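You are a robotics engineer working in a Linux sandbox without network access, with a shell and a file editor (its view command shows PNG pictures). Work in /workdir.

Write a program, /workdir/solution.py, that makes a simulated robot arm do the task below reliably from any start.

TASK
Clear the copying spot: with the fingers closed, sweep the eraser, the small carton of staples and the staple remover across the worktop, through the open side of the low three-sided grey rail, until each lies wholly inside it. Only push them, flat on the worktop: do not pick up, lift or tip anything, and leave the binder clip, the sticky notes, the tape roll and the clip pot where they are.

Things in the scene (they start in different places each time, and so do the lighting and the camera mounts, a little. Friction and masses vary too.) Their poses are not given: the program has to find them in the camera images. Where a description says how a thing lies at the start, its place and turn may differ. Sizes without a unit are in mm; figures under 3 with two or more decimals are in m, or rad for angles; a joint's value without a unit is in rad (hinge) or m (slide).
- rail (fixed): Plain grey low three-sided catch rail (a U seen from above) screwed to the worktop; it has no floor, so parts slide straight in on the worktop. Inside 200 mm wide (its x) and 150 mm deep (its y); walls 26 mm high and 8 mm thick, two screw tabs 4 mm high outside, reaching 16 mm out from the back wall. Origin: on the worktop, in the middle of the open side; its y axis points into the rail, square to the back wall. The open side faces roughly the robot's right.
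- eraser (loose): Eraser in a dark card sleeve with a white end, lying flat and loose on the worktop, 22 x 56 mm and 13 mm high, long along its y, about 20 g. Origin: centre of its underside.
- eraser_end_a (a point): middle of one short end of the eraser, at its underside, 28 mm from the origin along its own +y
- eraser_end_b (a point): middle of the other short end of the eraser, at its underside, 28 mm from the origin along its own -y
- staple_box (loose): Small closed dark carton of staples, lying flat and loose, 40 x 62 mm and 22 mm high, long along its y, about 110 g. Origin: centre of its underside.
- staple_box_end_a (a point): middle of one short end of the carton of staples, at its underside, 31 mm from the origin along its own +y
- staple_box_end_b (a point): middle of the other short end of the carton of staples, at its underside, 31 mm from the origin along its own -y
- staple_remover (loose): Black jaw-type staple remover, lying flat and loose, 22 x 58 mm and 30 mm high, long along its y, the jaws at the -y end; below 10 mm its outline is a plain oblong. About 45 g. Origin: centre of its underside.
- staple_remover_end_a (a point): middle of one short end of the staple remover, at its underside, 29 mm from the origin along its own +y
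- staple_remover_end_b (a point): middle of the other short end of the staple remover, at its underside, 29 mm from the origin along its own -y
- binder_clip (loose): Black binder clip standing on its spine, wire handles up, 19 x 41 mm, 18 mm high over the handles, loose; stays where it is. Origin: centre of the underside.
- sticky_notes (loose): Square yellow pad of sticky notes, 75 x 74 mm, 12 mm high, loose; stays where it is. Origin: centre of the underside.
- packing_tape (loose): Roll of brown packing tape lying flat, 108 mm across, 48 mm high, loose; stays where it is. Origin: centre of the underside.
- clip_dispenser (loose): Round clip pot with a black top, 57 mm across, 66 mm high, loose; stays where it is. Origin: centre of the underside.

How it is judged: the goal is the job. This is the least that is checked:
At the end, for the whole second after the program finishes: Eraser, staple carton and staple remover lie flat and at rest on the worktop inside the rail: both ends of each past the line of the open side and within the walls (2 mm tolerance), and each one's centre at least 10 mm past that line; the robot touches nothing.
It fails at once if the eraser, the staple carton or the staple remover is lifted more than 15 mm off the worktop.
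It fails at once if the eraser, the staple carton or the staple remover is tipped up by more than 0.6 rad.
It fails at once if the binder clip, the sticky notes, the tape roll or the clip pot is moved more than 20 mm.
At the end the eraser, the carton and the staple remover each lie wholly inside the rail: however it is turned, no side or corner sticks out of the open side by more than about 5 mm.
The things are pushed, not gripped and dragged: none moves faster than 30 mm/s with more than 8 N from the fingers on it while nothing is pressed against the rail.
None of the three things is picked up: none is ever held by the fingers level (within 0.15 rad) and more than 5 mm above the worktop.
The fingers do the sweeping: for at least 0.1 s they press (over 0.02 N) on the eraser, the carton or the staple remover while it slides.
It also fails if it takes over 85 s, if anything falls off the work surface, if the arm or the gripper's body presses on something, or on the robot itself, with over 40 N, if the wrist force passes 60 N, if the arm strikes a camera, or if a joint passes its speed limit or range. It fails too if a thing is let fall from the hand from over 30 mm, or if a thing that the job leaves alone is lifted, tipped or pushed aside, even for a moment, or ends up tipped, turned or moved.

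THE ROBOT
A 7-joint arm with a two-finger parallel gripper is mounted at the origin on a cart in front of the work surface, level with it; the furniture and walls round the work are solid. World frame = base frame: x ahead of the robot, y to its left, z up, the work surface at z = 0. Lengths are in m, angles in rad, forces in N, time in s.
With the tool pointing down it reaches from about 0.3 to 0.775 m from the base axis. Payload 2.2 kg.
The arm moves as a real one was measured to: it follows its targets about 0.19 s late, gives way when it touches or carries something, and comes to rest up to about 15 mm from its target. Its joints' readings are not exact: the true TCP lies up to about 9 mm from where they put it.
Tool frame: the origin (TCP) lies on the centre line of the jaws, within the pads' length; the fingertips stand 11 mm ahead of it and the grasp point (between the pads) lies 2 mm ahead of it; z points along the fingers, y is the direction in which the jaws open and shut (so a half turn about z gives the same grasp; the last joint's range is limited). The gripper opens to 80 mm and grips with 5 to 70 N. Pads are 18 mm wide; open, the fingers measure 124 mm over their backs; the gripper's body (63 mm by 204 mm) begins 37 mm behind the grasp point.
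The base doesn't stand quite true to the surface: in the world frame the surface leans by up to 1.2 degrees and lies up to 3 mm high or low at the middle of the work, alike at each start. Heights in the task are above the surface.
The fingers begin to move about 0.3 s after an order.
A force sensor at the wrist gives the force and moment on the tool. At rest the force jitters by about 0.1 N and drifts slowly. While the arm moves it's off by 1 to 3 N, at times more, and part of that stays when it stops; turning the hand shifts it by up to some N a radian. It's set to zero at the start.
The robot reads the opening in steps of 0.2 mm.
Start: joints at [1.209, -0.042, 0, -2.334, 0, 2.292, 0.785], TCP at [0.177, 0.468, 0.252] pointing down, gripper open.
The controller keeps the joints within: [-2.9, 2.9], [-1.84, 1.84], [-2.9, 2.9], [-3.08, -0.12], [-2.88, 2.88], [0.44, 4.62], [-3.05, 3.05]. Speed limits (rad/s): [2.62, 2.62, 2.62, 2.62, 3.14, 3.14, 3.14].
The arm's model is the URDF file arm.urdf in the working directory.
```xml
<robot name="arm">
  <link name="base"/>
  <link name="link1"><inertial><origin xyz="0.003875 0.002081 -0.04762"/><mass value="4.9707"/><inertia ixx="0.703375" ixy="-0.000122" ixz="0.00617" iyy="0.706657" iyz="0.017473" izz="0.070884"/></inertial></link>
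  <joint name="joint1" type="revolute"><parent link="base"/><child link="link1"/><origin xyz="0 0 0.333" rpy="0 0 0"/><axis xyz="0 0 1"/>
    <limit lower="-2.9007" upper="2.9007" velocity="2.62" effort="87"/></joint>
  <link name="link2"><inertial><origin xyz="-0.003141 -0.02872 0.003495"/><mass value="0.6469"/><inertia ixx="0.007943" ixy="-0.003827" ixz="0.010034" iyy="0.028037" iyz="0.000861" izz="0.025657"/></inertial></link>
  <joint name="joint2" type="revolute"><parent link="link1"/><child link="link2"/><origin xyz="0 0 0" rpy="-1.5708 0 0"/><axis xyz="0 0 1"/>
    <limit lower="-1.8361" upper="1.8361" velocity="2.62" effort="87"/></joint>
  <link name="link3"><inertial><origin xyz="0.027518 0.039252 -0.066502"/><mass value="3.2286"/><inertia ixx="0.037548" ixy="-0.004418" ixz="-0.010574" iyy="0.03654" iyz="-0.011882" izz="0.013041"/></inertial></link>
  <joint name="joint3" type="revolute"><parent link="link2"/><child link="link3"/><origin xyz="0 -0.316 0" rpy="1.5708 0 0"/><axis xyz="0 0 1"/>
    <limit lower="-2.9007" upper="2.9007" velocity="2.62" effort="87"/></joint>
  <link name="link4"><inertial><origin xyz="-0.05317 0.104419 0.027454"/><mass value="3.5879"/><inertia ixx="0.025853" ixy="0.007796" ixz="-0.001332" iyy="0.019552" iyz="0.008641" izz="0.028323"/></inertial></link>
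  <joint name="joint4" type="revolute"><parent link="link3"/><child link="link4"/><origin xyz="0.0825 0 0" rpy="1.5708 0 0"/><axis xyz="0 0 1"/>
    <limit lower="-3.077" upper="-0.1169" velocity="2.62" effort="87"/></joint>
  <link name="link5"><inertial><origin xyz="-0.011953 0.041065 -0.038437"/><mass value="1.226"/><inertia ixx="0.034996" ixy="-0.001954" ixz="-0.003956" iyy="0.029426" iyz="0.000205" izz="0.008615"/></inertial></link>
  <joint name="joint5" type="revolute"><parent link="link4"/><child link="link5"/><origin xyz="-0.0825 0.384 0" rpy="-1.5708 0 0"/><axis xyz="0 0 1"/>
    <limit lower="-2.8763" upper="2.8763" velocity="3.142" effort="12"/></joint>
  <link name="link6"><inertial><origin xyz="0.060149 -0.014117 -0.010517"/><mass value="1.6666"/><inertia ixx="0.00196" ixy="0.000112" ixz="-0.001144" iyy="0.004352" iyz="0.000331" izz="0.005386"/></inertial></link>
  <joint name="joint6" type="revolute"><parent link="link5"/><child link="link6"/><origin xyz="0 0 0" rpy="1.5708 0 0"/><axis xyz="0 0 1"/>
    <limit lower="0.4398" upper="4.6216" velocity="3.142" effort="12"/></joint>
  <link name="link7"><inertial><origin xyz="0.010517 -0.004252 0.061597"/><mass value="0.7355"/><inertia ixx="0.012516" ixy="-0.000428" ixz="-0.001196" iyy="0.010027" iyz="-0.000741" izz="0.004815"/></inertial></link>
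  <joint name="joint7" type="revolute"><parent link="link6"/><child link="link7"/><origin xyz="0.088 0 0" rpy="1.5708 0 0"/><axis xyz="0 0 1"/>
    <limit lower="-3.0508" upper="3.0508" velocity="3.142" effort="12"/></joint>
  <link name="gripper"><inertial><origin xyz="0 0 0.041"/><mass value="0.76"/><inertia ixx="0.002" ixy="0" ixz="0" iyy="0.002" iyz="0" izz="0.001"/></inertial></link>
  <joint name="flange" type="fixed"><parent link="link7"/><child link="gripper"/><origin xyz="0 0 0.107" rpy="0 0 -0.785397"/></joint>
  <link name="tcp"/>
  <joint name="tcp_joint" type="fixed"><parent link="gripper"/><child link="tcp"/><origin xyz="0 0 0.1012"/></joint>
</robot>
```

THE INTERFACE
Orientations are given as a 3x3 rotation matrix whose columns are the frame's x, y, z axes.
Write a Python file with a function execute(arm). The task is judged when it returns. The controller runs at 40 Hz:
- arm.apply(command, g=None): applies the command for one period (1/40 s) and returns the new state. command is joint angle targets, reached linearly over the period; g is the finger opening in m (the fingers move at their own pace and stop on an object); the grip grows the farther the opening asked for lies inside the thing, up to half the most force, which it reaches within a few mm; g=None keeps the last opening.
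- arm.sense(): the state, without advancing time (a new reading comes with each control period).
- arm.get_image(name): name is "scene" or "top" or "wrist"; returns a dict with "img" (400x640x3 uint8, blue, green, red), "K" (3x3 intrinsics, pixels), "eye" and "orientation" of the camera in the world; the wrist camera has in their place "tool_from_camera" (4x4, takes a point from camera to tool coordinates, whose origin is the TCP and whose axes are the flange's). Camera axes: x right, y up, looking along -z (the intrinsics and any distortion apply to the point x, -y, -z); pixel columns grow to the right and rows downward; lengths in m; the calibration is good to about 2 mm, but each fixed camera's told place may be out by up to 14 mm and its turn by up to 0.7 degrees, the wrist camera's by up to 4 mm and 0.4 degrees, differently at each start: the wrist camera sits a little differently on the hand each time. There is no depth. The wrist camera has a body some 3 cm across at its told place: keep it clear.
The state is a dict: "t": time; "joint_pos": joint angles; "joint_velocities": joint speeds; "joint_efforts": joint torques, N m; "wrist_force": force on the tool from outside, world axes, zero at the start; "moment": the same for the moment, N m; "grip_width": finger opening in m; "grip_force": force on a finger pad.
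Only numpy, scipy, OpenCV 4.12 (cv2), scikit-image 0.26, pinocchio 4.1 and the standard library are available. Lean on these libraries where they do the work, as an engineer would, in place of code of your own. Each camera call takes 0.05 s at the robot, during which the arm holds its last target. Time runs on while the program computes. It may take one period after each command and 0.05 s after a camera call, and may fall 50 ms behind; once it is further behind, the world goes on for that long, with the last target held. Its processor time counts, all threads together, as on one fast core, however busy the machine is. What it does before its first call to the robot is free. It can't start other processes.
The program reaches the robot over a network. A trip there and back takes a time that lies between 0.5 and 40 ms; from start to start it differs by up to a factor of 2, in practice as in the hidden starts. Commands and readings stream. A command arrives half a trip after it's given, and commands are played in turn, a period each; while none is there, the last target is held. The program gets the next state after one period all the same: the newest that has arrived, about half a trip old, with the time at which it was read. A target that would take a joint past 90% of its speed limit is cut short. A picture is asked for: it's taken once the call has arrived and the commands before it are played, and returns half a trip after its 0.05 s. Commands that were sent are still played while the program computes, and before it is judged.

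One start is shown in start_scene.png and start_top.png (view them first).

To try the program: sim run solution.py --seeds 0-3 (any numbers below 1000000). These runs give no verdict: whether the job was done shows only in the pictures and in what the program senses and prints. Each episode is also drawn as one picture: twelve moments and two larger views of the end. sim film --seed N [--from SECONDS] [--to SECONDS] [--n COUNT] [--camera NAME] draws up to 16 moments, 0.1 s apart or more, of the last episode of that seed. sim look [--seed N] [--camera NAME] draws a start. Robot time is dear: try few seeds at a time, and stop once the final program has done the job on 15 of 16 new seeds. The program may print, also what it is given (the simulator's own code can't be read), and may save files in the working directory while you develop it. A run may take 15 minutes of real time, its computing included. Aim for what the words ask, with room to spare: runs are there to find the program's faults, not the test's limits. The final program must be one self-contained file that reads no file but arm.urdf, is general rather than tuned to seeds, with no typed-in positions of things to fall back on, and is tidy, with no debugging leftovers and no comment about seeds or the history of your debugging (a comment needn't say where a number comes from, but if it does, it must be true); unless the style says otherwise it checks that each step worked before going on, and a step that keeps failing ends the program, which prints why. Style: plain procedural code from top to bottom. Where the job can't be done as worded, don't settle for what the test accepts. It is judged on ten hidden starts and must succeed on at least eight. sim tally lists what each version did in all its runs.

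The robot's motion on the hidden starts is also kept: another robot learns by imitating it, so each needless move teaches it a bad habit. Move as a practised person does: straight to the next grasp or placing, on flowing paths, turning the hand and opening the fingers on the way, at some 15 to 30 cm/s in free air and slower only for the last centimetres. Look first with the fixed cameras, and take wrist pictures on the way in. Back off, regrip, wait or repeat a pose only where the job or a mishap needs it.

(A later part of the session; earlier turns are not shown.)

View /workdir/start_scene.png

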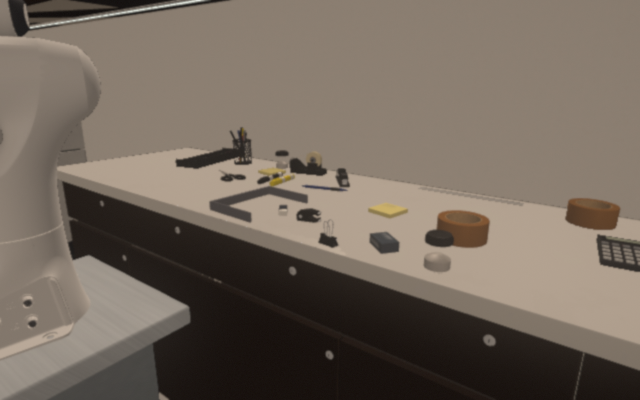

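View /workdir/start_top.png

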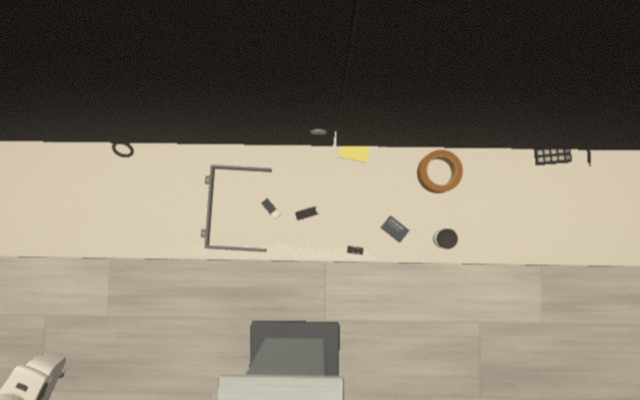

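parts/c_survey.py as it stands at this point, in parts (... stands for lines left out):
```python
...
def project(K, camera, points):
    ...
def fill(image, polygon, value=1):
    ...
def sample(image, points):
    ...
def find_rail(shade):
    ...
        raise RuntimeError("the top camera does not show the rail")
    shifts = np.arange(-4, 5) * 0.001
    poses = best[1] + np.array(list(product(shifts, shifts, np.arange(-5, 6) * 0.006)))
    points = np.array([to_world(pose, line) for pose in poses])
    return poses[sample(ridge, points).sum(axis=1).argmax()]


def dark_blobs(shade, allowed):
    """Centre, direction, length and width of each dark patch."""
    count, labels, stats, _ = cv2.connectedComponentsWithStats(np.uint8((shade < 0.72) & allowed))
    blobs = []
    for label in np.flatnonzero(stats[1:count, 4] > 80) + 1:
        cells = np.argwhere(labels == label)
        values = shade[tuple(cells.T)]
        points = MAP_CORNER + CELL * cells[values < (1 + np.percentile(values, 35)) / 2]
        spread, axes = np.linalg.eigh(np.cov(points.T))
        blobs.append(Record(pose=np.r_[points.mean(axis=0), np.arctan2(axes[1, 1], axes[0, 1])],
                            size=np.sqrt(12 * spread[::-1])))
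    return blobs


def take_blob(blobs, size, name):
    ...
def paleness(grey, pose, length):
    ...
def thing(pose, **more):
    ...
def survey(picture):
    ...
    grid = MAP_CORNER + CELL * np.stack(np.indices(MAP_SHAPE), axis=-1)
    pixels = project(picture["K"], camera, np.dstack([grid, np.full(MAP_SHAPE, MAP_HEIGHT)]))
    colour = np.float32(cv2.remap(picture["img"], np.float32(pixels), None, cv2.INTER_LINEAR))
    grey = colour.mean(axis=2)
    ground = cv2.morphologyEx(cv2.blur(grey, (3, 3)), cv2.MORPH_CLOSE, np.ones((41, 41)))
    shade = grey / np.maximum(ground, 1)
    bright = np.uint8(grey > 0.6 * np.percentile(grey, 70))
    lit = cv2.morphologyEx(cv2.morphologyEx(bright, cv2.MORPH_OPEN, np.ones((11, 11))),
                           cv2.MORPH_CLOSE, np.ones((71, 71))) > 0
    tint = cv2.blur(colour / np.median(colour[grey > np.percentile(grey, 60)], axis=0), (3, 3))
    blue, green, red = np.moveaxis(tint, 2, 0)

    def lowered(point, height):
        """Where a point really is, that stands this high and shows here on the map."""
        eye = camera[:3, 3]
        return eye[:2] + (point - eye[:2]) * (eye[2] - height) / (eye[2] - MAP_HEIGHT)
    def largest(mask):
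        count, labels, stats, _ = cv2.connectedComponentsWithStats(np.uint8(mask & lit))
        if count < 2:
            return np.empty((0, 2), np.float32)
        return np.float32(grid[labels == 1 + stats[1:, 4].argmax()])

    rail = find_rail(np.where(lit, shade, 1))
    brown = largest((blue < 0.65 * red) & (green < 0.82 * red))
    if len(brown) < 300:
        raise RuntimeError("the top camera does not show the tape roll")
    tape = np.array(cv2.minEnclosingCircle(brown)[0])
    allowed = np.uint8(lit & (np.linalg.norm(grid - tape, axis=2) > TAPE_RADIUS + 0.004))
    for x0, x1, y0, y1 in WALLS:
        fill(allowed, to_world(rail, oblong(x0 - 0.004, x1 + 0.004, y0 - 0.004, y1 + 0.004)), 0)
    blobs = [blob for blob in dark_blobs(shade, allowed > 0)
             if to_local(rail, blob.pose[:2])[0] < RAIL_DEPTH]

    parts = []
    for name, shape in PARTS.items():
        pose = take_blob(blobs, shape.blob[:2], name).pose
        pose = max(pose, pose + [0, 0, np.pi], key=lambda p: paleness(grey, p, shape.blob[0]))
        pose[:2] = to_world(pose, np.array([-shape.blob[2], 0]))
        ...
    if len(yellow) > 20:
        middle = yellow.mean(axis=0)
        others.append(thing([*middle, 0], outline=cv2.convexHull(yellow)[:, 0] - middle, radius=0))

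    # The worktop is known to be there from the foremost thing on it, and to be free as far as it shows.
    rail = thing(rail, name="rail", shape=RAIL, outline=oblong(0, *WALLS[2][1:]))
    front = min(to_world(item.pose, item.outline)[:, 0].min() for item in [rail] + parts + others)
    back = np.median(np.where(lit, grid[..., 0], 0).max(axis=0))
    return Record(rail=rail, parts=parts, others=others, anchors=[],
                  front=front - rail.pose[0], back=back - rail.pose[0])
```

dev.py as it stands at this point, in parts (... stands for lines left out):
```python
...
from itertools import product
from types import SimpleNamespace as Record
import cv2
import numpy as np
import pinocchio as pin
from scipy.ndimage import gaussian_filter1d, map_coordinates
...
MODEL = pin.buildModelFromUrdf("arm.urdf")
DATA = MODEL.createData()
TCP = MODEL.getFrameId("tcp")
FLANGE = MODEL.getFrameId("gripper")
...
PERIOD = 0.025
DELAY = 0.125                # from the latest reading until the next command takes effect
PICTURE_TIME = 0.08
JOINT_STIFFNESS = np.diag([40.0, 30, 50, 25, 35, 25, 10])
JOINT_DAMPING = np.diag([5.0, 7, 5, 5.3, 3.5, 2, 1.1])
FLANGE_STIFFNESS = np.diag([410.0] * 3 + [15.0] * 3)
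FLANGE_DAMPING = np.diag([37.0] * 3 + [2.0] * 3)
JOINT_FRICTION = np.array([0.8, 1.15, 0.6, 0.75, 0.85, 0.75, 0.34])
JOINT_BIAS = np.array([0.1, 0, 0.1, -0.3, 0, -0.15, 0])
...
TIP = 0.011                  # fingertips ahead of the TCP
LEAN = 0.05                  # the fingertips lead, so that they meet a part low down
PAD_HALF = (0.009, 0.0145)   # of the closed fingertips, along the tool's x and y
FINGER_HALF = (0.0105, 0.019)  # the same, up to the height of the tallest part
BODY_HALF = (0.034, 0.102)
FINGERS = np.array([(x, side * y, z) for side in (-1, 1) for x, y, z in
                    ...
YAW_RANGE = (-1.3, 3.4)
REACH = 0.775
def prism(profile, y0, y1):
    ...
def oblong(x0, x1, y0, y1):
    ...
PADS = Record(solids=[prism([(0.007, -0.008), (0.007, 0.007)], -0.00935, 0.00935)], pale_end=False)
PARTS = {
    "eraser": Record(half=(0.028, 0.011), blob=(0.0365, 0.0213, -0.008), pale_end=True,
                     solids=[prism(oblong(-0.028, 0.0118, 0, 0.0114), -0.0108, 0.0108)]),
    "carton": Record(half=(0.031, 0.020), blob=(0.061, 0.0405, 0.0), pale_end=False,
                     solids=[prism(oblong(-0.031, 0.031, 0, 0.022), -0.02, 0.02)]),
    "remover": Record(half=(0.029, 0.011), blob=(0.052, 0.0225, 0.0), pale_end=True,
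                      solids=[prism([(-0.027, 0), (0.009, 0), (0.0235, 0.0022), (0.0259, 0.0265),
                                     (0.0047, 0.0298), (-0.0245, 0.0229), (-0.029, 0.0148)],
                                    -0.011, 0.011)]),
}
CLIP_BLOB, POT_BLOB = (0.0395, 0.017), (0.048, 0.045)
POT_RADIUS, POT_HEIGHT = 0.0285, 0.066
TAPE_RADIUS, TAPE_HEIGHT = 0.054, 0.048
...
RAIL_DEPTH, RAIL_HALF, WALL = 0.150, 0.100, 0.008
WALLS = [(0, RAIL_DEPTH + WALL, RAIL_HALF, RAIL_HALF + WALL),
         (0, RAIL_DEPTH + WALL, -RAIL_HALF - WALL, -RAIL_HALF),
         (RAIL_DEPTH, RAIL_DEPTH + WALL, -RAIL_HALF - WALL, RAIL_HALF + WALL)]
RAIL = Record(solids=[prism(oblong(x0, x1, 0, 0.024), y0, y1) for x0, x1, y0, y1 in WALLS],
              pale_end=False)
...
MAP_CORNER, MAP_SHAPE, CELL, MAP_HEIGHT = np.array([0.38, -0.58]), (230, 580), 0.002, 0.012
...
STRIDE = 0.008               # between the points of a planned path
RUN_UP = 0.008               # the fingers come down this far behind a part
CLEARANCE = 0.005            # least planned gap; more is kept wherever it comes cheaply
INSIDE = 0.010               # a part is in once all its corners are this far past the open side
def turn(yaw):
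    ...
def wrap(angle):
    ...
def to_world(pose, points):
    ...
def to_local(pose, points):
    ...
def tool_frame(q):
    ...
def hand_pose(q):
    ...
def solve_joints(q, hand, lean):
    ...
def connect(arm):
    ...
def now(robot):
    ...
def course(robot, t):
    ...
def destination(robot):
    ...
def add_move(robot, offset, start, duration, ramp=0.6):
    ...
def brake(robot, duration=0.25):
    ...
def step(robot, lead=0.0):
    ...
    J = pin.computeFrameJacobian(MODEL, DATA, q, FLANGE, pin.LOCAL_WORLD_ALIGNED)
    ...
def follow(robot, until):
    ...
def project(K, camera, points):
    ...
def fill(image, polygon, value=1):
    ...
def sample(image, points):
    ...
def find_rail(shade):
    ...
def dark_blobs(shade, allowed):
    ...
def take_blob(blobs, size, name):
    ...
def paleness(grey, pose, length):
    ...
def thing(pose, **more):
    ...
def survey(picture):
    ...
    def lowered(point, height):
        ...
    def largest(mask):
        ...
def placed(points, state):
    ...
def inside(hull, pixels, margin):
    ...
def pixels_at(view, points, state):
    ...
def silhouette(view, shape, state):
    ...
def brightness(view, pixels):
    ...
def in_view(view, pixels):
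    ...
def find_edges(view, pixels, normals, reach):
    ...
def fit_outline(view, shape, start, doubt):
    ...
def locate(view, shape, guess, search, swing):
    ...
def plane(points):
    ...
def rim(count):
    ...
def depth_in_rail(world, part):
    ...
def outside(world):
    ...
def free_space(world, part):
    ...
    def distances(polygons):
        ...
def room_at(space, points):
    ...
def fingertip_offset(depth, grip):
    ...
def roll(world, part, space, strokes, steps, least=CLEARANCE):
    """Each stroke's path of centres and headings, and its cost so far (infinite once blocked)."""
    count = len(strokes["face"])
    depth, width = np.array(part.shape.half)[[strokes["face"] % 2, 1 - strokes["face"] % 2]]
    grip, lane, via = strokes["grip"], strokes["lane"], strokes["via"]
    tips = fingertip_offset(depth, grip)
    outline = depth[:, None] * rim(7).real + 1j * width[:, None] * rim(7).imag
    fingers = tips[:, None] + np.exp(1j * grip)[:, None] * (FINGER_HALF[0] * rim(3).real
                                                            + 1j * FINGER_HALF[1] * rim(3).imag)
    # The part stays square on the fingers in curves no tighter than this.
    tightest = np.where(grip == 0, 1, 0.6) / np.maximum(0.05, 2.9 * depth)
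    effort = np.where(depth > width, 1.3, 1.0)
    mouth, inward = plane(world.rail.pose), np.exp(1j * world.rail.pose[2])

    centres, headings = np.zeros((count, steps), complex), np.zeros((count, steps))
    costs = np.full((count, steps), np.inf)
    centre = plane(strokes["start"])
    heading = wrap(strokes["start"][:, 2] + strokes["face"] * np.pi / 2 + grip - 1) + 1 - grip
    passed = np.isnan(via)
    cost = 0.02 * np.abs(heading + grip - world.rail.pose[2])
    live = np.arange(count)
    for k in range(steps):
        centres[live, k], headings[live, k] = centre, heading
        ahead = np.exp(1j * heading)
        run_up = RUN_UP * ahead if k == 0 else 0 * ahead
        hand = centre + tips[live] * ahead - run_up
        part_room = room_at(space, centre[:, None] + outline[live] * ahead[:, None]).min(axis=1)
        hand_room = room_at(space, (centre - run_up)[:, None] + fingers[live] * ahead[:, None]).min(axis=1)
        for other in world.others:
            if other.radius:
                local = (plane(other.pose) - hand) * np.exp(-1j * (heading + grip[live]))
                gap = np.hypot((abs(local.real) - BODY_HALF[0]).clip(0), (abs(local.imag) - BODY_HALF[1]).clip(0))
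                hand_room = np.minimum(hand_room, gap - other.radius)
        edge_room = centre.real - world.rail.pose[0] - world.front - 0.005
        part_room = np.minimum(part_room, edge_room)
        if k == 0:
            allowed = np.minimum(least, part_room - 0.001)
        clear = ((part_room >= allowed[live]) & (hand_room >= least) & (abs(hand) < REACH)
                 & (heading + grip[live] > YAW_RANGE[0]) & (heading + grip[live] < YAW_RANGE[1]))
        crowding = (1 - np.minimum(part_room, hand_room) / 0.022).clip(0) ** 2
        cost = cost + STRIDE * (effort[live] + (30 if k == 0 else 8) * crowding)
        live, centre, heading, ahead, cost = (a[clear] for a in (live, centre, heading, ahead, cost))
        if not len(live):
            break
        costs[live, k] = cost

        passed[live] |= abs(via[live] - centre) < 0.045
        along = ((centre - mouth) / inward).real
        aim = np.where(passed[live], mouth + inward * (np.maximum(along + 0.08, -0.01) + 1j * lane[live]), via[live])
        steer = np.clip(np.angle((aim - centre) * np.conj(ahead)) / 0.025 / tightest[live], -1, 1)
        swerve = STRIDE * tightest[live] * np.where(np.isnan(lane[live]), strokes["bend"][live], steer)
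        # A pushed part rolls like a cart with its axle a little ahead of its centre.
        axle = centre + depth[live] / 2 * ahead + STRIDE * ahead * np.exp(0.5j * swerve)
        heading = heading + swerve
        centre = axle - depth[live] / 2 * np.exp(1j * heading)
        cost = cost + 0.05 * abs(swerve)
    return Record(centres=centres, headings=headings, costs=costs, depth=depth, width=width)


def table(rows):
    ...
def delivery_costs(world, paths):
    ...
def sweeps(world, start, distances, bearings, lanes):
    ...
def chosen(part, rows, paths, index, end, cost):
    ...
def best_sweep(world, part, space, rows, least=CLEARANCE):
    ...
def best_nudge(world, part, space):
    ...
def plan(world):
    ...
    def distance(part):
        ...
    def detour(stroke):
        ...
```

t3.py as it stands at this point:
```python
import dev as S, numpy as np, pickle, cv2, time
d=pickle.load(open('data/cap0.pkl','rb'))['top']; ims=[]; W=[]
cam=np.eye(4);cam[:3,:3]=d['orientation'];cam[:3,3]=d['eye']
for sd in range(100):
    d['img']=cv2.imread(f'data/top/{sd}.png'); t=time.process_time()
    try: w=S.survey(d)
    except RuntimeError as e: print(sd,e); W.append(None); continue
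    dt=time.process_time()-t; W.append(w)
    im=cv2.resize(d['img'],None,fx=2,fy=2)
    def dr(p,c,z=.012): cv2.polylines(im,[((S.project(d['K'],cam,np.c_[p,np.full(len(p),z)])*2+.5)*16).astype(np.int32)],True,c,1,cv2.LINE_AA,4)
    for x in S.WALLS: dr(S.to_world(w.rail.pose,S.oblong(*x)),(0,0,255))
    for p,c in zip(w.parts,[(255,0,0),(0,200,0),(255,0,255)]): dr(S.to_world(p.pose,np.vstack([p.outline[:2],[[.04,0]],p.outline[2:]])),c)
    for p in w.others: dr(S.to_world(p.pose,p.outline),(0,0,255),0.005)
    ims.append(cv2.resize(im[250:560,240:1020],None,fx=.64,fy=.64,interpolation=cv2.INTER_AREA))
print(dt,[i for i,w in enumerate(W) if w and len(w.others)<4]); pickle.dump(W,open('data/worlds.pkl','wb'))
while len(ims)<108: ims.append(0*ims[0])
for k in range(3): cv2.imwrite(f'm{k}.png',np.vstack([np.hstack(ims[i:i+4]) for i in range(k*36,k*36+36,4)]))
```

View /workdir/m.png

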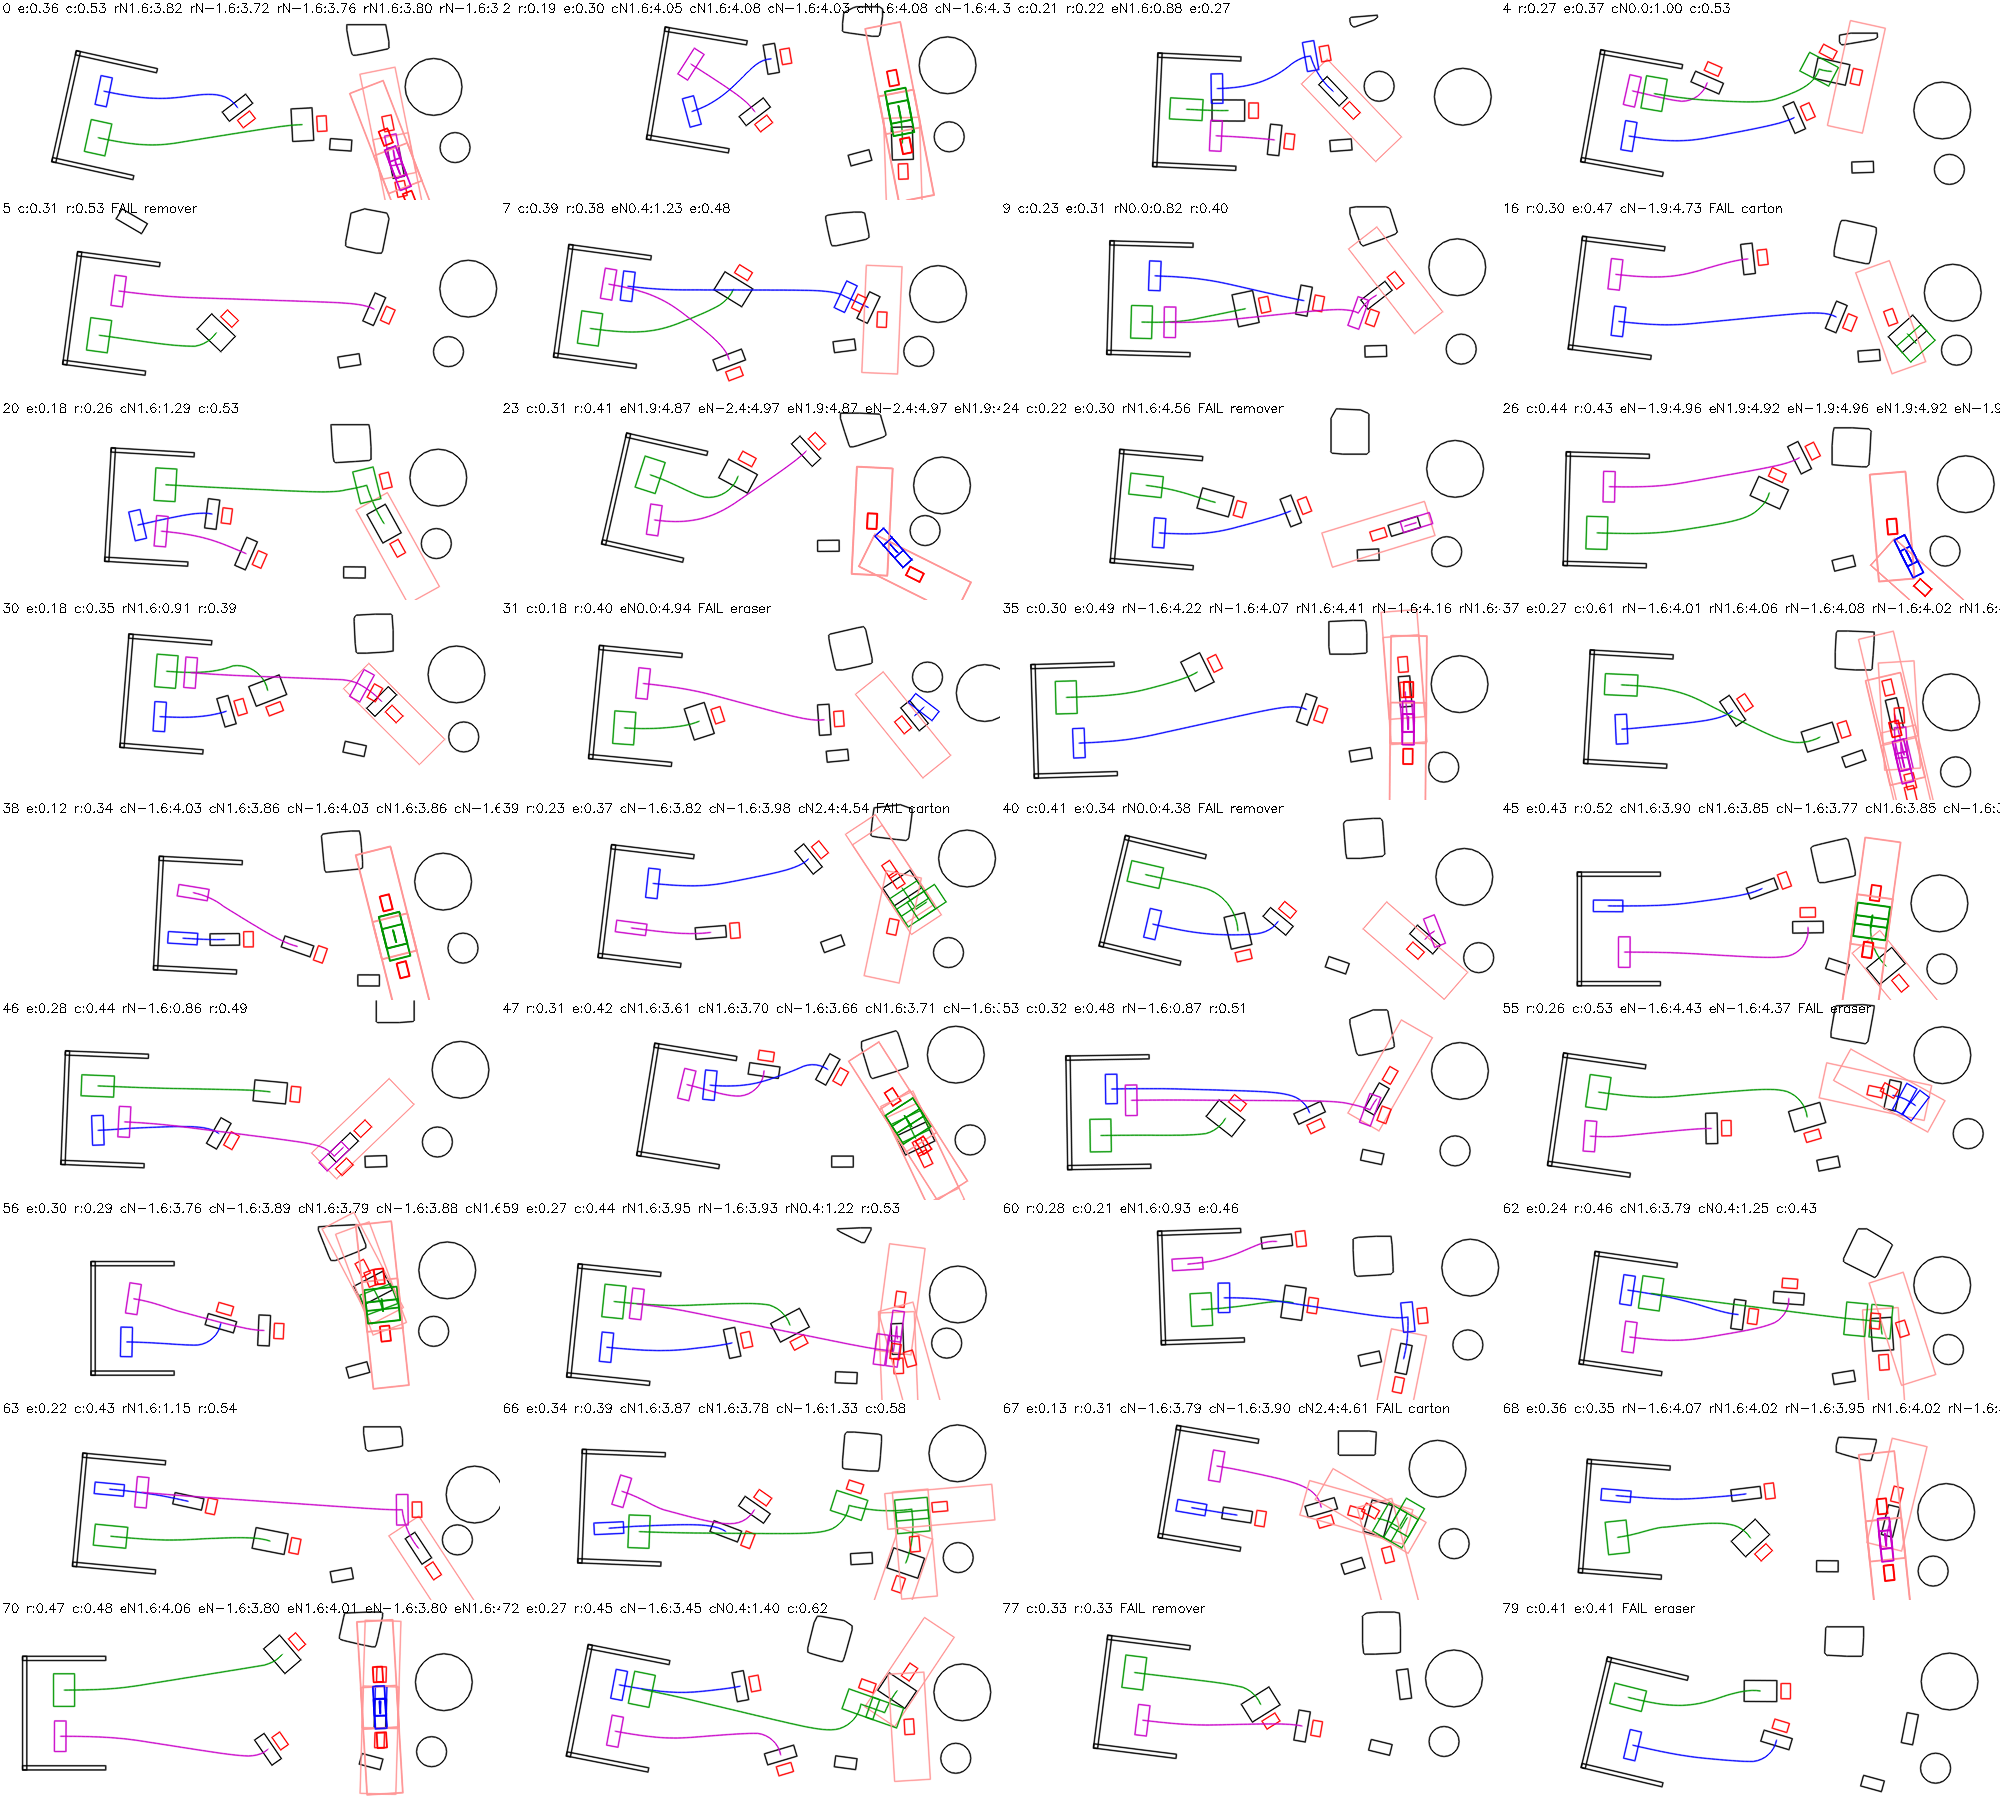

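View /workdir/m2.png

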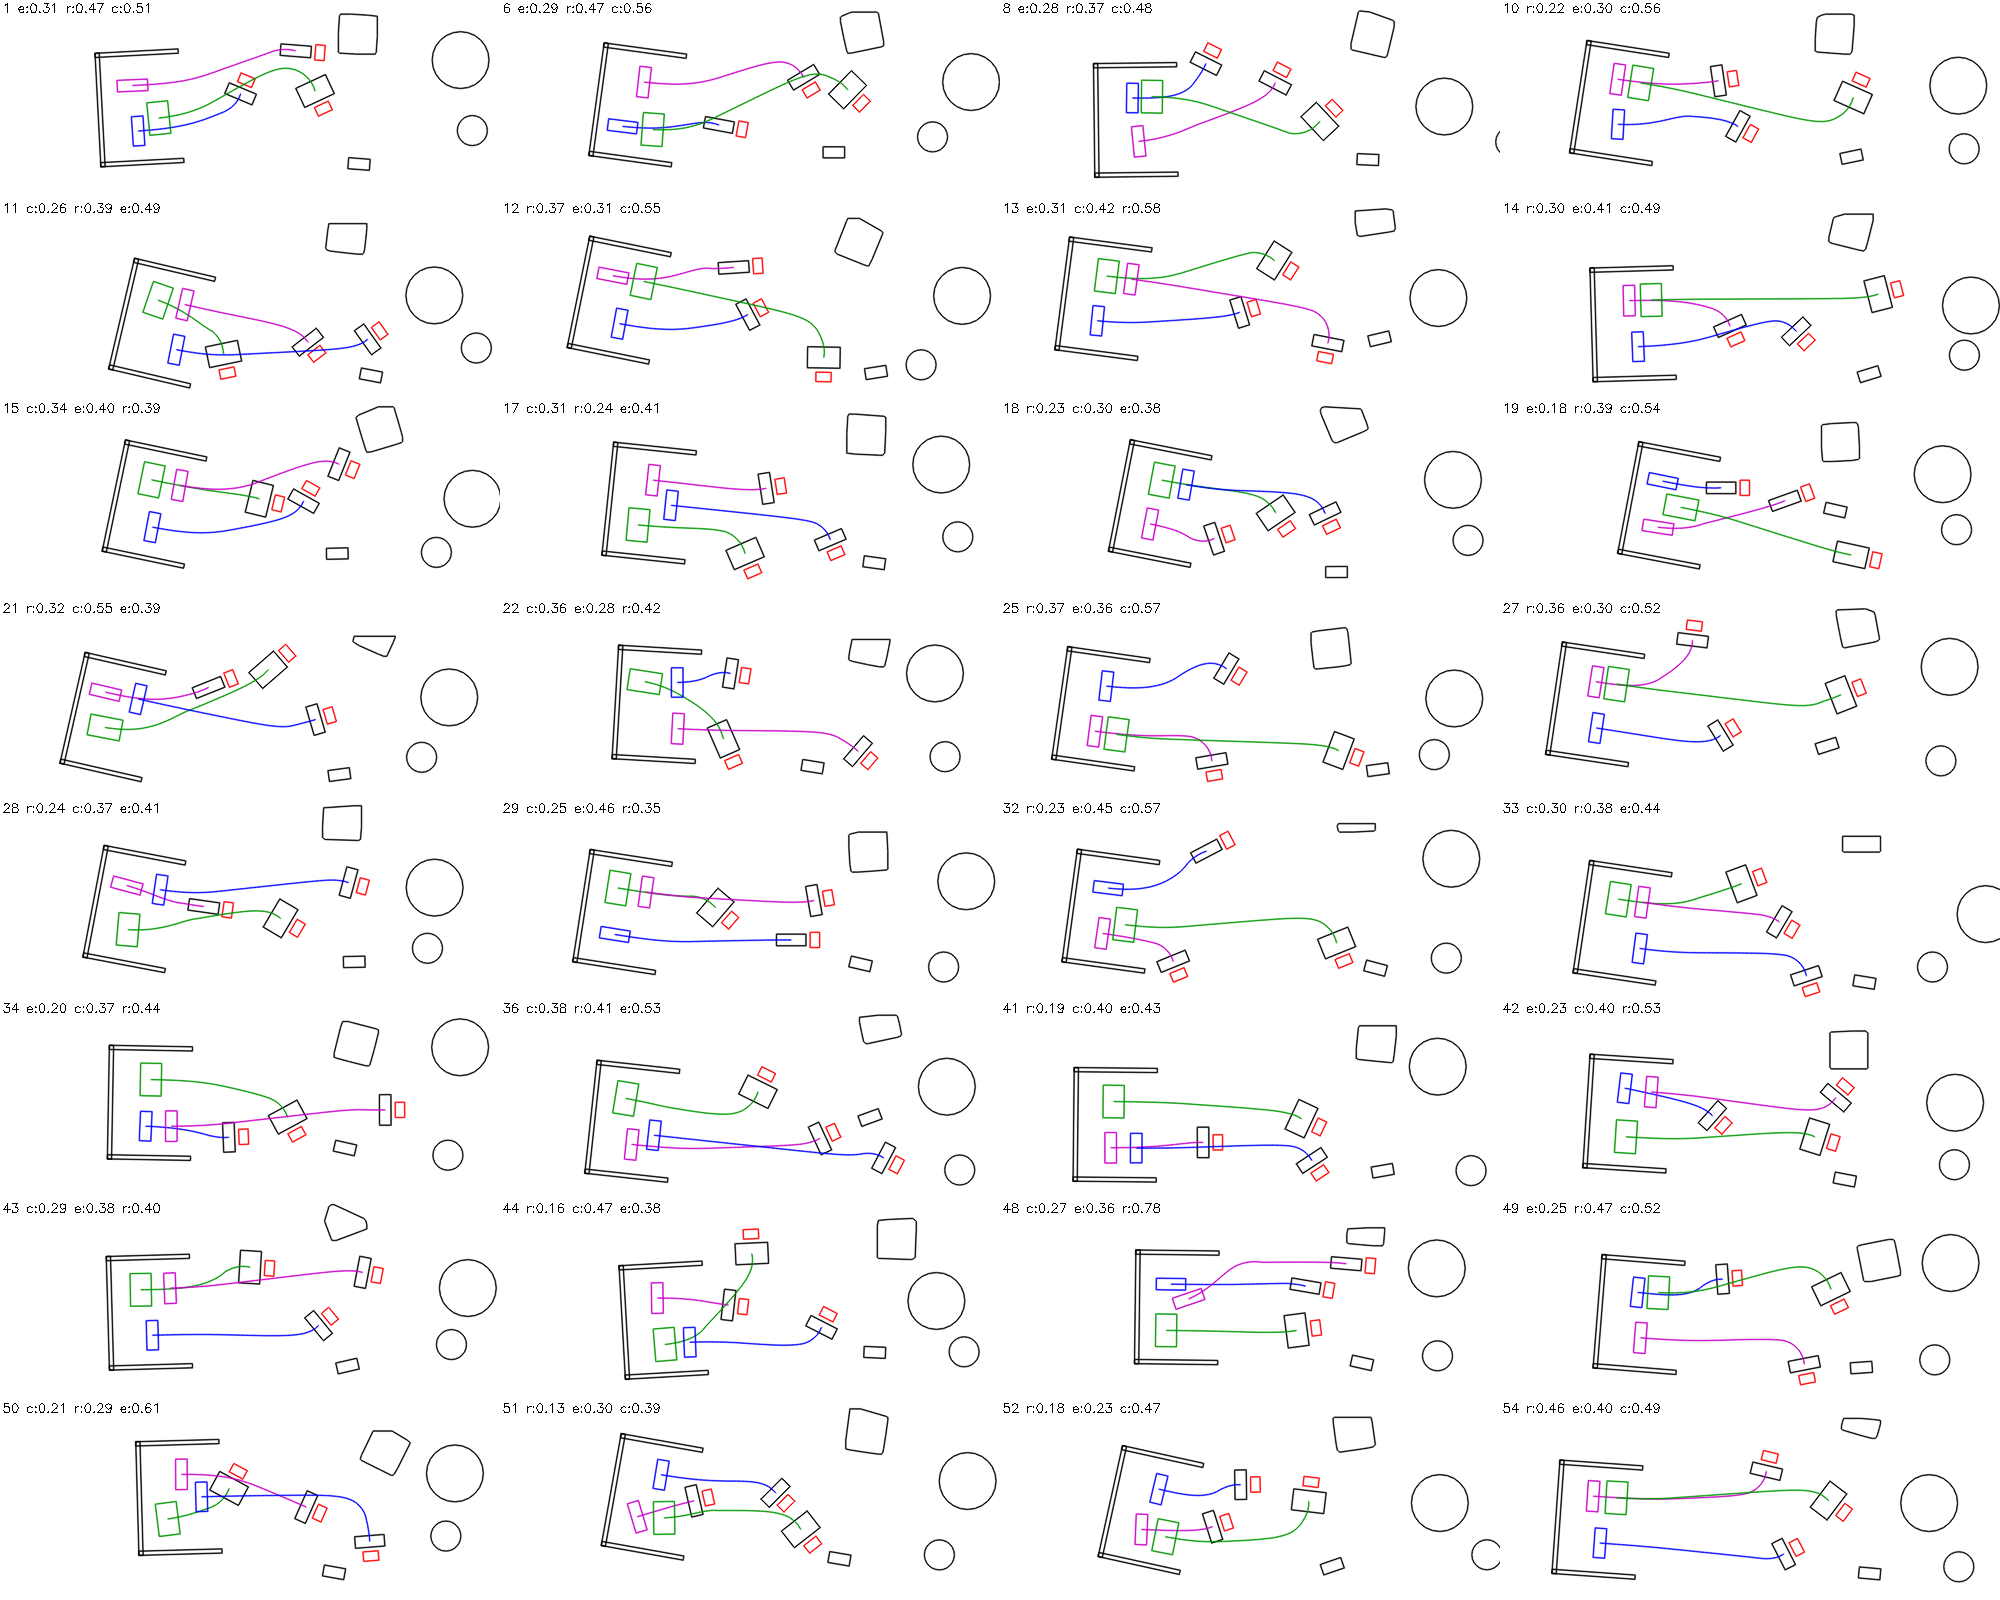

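```bash
cd /workdir; python3 - <<'E'
s=open('parts/c_survey.py').read()
s=s.replace("""        cells = np.argwhere(labels == label)
""","""        cells = np.argwhere(labels == label)
        if cut_off[tuple(cells.T)].any():
            continue
""").replace("def dark_blobs(shade, allowed):","def dark_blobs(shade, allowed, cut_off):").replace('each dark patch."""','each dark patch that shows whole."""')
s=s.replace("""    blobs = [blob for blob in dark_blobs(shade, allowed > 0)
""","""    back = np.median(np.where(lit, grid[..., 0], 0).max(axis=0))
    cut_off = (cv2.erode(np.uint8(lit), np.ones((3, 3))) == 0) & (grid[..., 0] > back - 0.03)
    blobs = [blob for blob in dark_blobs(shade, allowed > 0, cut_off)
""").replace("""    back = np.median(np.where(lit, grid[..., 0], 0).max(axis=0))
    return""","    return")
open('parts/c_survey.py','w').write(s)
E
cat parts/{a_head,a2_const,b_motion,c_survey,d_wrist,e_plan}.py > dev.py; python3 t3.py
cat > t5.py <<'E'
import numpy as np,pickle,types,sys
from multiprocessing import Pool
src=open('dev.py').read()
def one(a):
    sd,half,off,tape=a
    S=types.ModuleType('x'); exec(src.replace('abs(local.real) - BODY_HALF[0]',f'abs(local.real-{off}) - {half}'),S.__dict__)
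    w=pickle.load(open('data/worlds.pkl','rb'))[sd]
    if not tape: w.others[1].radius=0
    for n in range(6):
        if not S.outside(w): return n
        try: s=S.plan(w)
        except RuntimeError: return 9
        s.part.pose=np.array([s.centres[-1].real,s.centres[-1].imag,s.headings[-1]-s.row[1]*np.pi/2])
    return 9
np.seterr(invalid='ignore')
with Pool(4) as P:
  for c in[(.034,0,1),(.034,0,0),(.022,0,1),(.022,0,0),(.03,.022,0),(.02,.022,0)]:
    r=np.array(P.map(one,[(s,*c) for s in range(100)])); print(c,np.bincount(r)[3:],np.flatnonzero(r==9))
E
OMP_NUM_THREADS=1 python3 t5.py; sim film --seed 9 --from 4 --to 19 --n 4 --camera scene
```

```text
0.12101015700000062 []
(0.034, 0, 1) [57 13  3  0  0  0 27] [ 0  2  5 16 23 24 26 31 35 37 38 39 40 45 47 55 56 59 66 67 68 70 77 79
 92 94 95]
(0.034, 0, 0) [76 13  2  0  0  0  9] [ 2  5 16 23 26 31 66 77 79]
(0.022, 0, 1) [64 19  4  0  0  0 13] [ 0  2  5 16 24 31 35 40 45 56 66 77 95]
(0.022, 0, 0) [78 18  2  0  0  0  2] [ 5 77]
(0.03, 0.022, 0) [83 15  0  0  0  0  2] [ 5 77]
(0.02, 0.022, 0) [86 12  0  0  0  0  2] [ 5 77]
picture: /workdir/pics/part_0_9.png
```

```bash
cd /workdir; cat > t.py <<'E'
import dev as S, numpy as np, pickle, cv2
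np.set_printoptions(precision=3,suppress=True)
W=pickle.load(open('data/worlds.pkl','rb'))
for s in (5,77,79): print([p.pose for p in W[s].parts],W[s].back+W[s].rail.pose[0])
cv2.imwrite('m.png',np.vstack([cv2.resize(cv2.imread(f'data/top/{s}.png')[110:280,100:520],None,fx=2.5,fy=2.5) for s in (5,77,79)]))
d=pickle.load(open('data/cap0.pkl','rb'))['top']; old=S.paleness; L=[]
def pal(*a): L.append(old(*a)); return L[-1]
S.paleness=pal
for s in range(100): d['img']=cv2.imread(f'data/top/{s}.png'); S.survey(d)
L=np.array(L).reshape(100,6)[:,:2]; print(np.sort(L.max(1))[:10],np.sort(L.min(1))[-10:],np.sort(np.ptp(L,axis=1))[:10])
print(np.sort([[p.pose[0] for p in w.parts] for w in W],axis=None)[-8:])
E
python3 t.py
```

View /workdir/m.png

View /workdir/pics/part_0_9.png

```text
[array([0.771, 0.251, 4.184]), array([0.559, 0.09 , 3.953]), array([ 0.603, -0.21 ,  2.729])] 0.8380000000000001
[array([ 0.651, -0.267, -3.015]), array([0.612, 0.006, 5.271]), array([ 0.571, -0.073,  2.972])] 0.8380000000000001
[array([ 0.545, -0.025,  4.419]), array([0.638, 0.006, 1.565]), array([ 0.566, -0.278,  6.091])] 0.764
[1.003 1.028 1.029 1.029 1.03  1.03  1.031 1.031 1.032 1.032] [1.    1.    1.    1.    1.    1.001 1.001 1.001 1.001 1.001] [0.03  0.031 0.032 0.032 0.032 0.033 0.033 0.033 0.033 0.033]
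[0.714 0.714 0.715 0.729 0.732 0.734 0.742 0.771]
```

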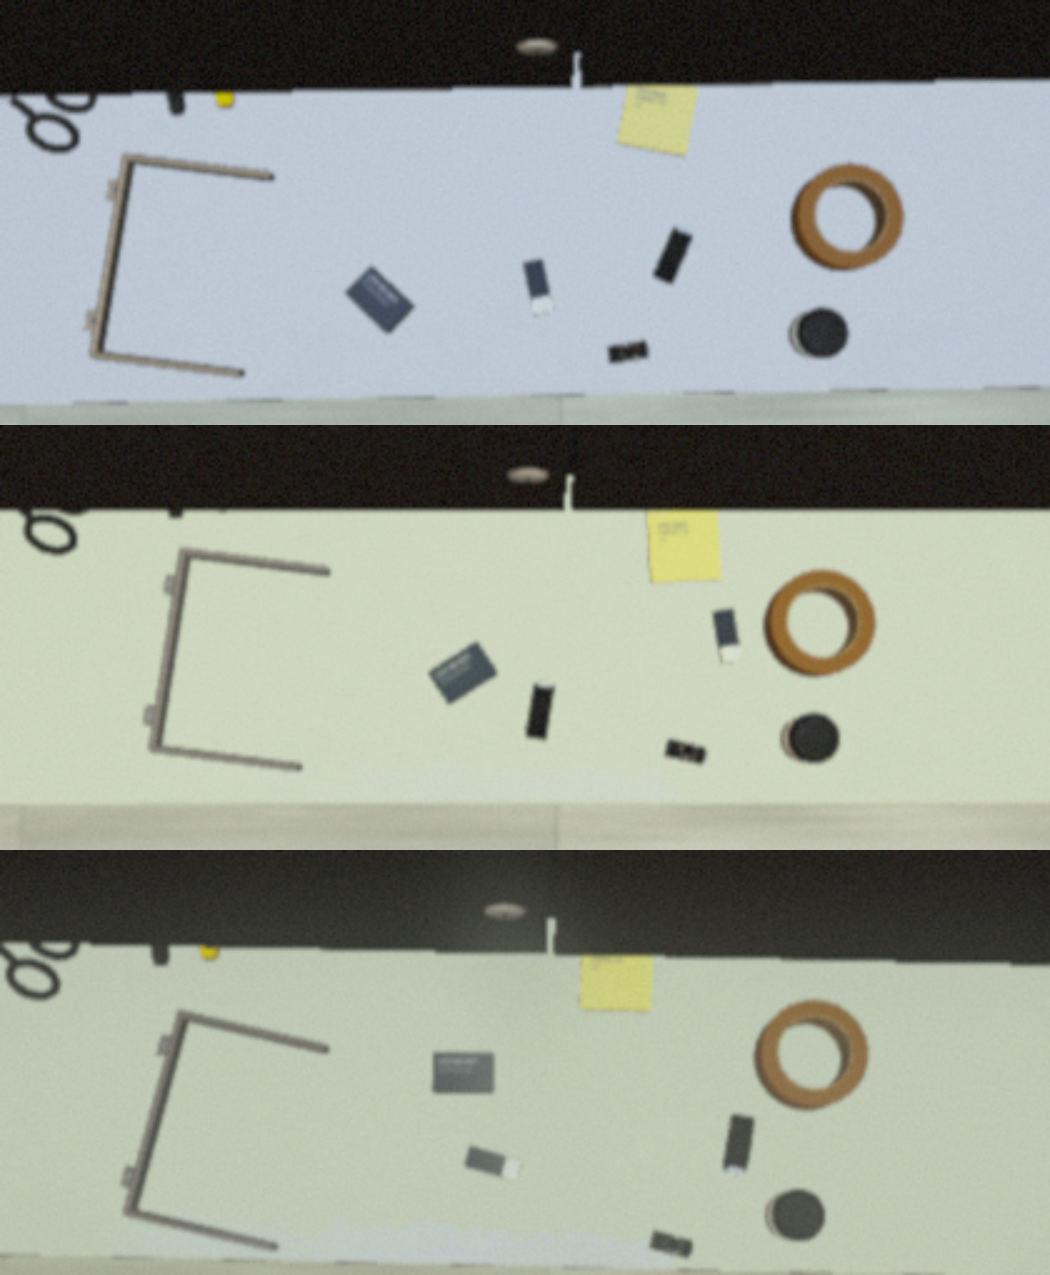

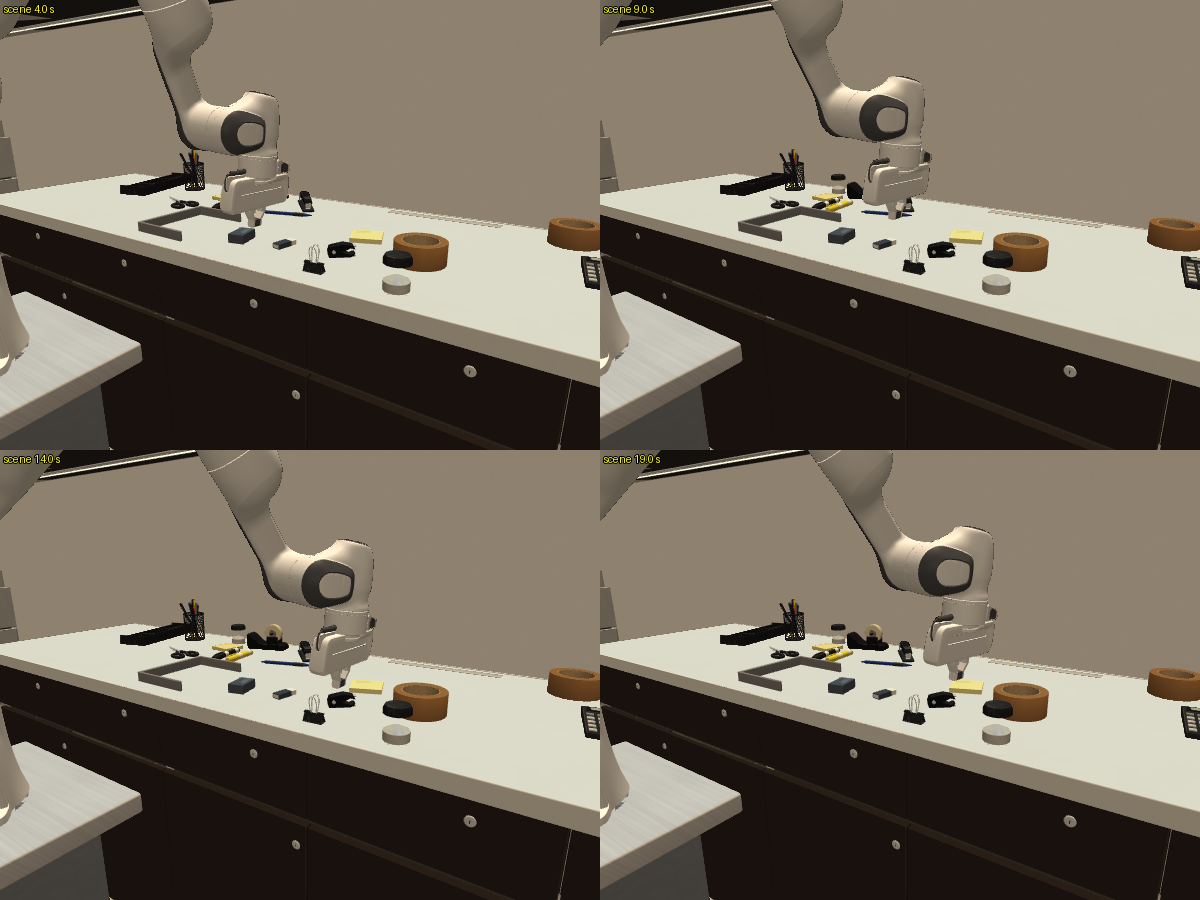

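```bash
cd /workdir; python3 - <<'E'
s=open('parts/c_survey.py').read()
s=s.replace("""    lit = cv2.morphologyEx(cv2.morphologyEx(bright, cv2.MORPH_OPEN, np.ones((11, 11))),
                           cv2.MORPH_CLOSE, np.ones((71, 71))) > 0
""","""    bright = np.pad(cv2.morphologyEx(bright, cv2.MORPH_OPEN, np.ones((11, 11))), 40)
    lit = cv2.morphologyEx(bright, cv2.MORPH_CLOSE, np.ones((71, 71)))[40:-40, 40:-40] > 0
""")
open('parts/c_survey.py','w').write(s)
E
cat parts/{a_head,a2_const,b_motion,c_survey,d_wrist,e_plan}.py > dev.py; python3 t3.py; python3 t.py
cat > t.py <<'E'
import dev as S, numpy as np, pickle, cv2
d=pickle.load(open('data/cap0.pkl','rb'))['scene']; cam=np.eye(4);cam[:3,:3]=d['orientation'];cam[:3,3]=d['eye']
im=cv2.resize(d['img'],None,fx=5,fy=5,interpolation=cv2.INTER_CUBIC)
P=lambda *p:tuple(((S.project(d['K'],cam,np.array(p))+.5)*5).astype(int))
for x in (.46,.7,.8,.85,.9): cv2.line(im,P(x,-.5,0),P(x,.6,0),(0,0,255)); cv2.putText(im,str(x),P(x,-.3,0),0,.5,(255,0,0))
for y in (-.2,0,.2,.4): cv2.line(im,P(.46,y,0),P(1,y,0),(0,200,0)); cv2.putText(im,str(y),P(.46,y,0),0,.5,(255,0,0))
cv2.line(im,P(.85,0,0),P(.85,0,.05),(255,0,0),2)
cv2.imwrite('m.png',im[550:1400,700:2500])
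E
python3 t.py
```

View /workdir/m.png

```text
0.12449550400000042 []
[array([ 0.572, -0.071, -2.909]), array([0.559, 0.09 , 3.953]), array([ 0.603, -0.21 ,  2.729])] 0.78
[array([ 0.651, -0.267, -3.015]), array([0.612, 0.006, 5.271]), array([ 0.571, -0.073,  2.972])] 0.782
[array([ 0.545, -0.025,  4.419]), array([0.638, 0.006, 1.565]), array([ 0.566, -0.278,  6.091])] 0.764
[1.028 1.029 1.029 1.03  1.03  1.031 1.031 1.032 1.032 1.032] [1.    1.    1.    1.    1.    1.001 1.001 1.001 1.001 1.001] [0.03  0.031 0.032 0.032 0.032 0.033 0.033 0.033 0.033 0.033]
[0.714 0.714 0.714 0.715 0.729 0.732 0.734 0.742]
```

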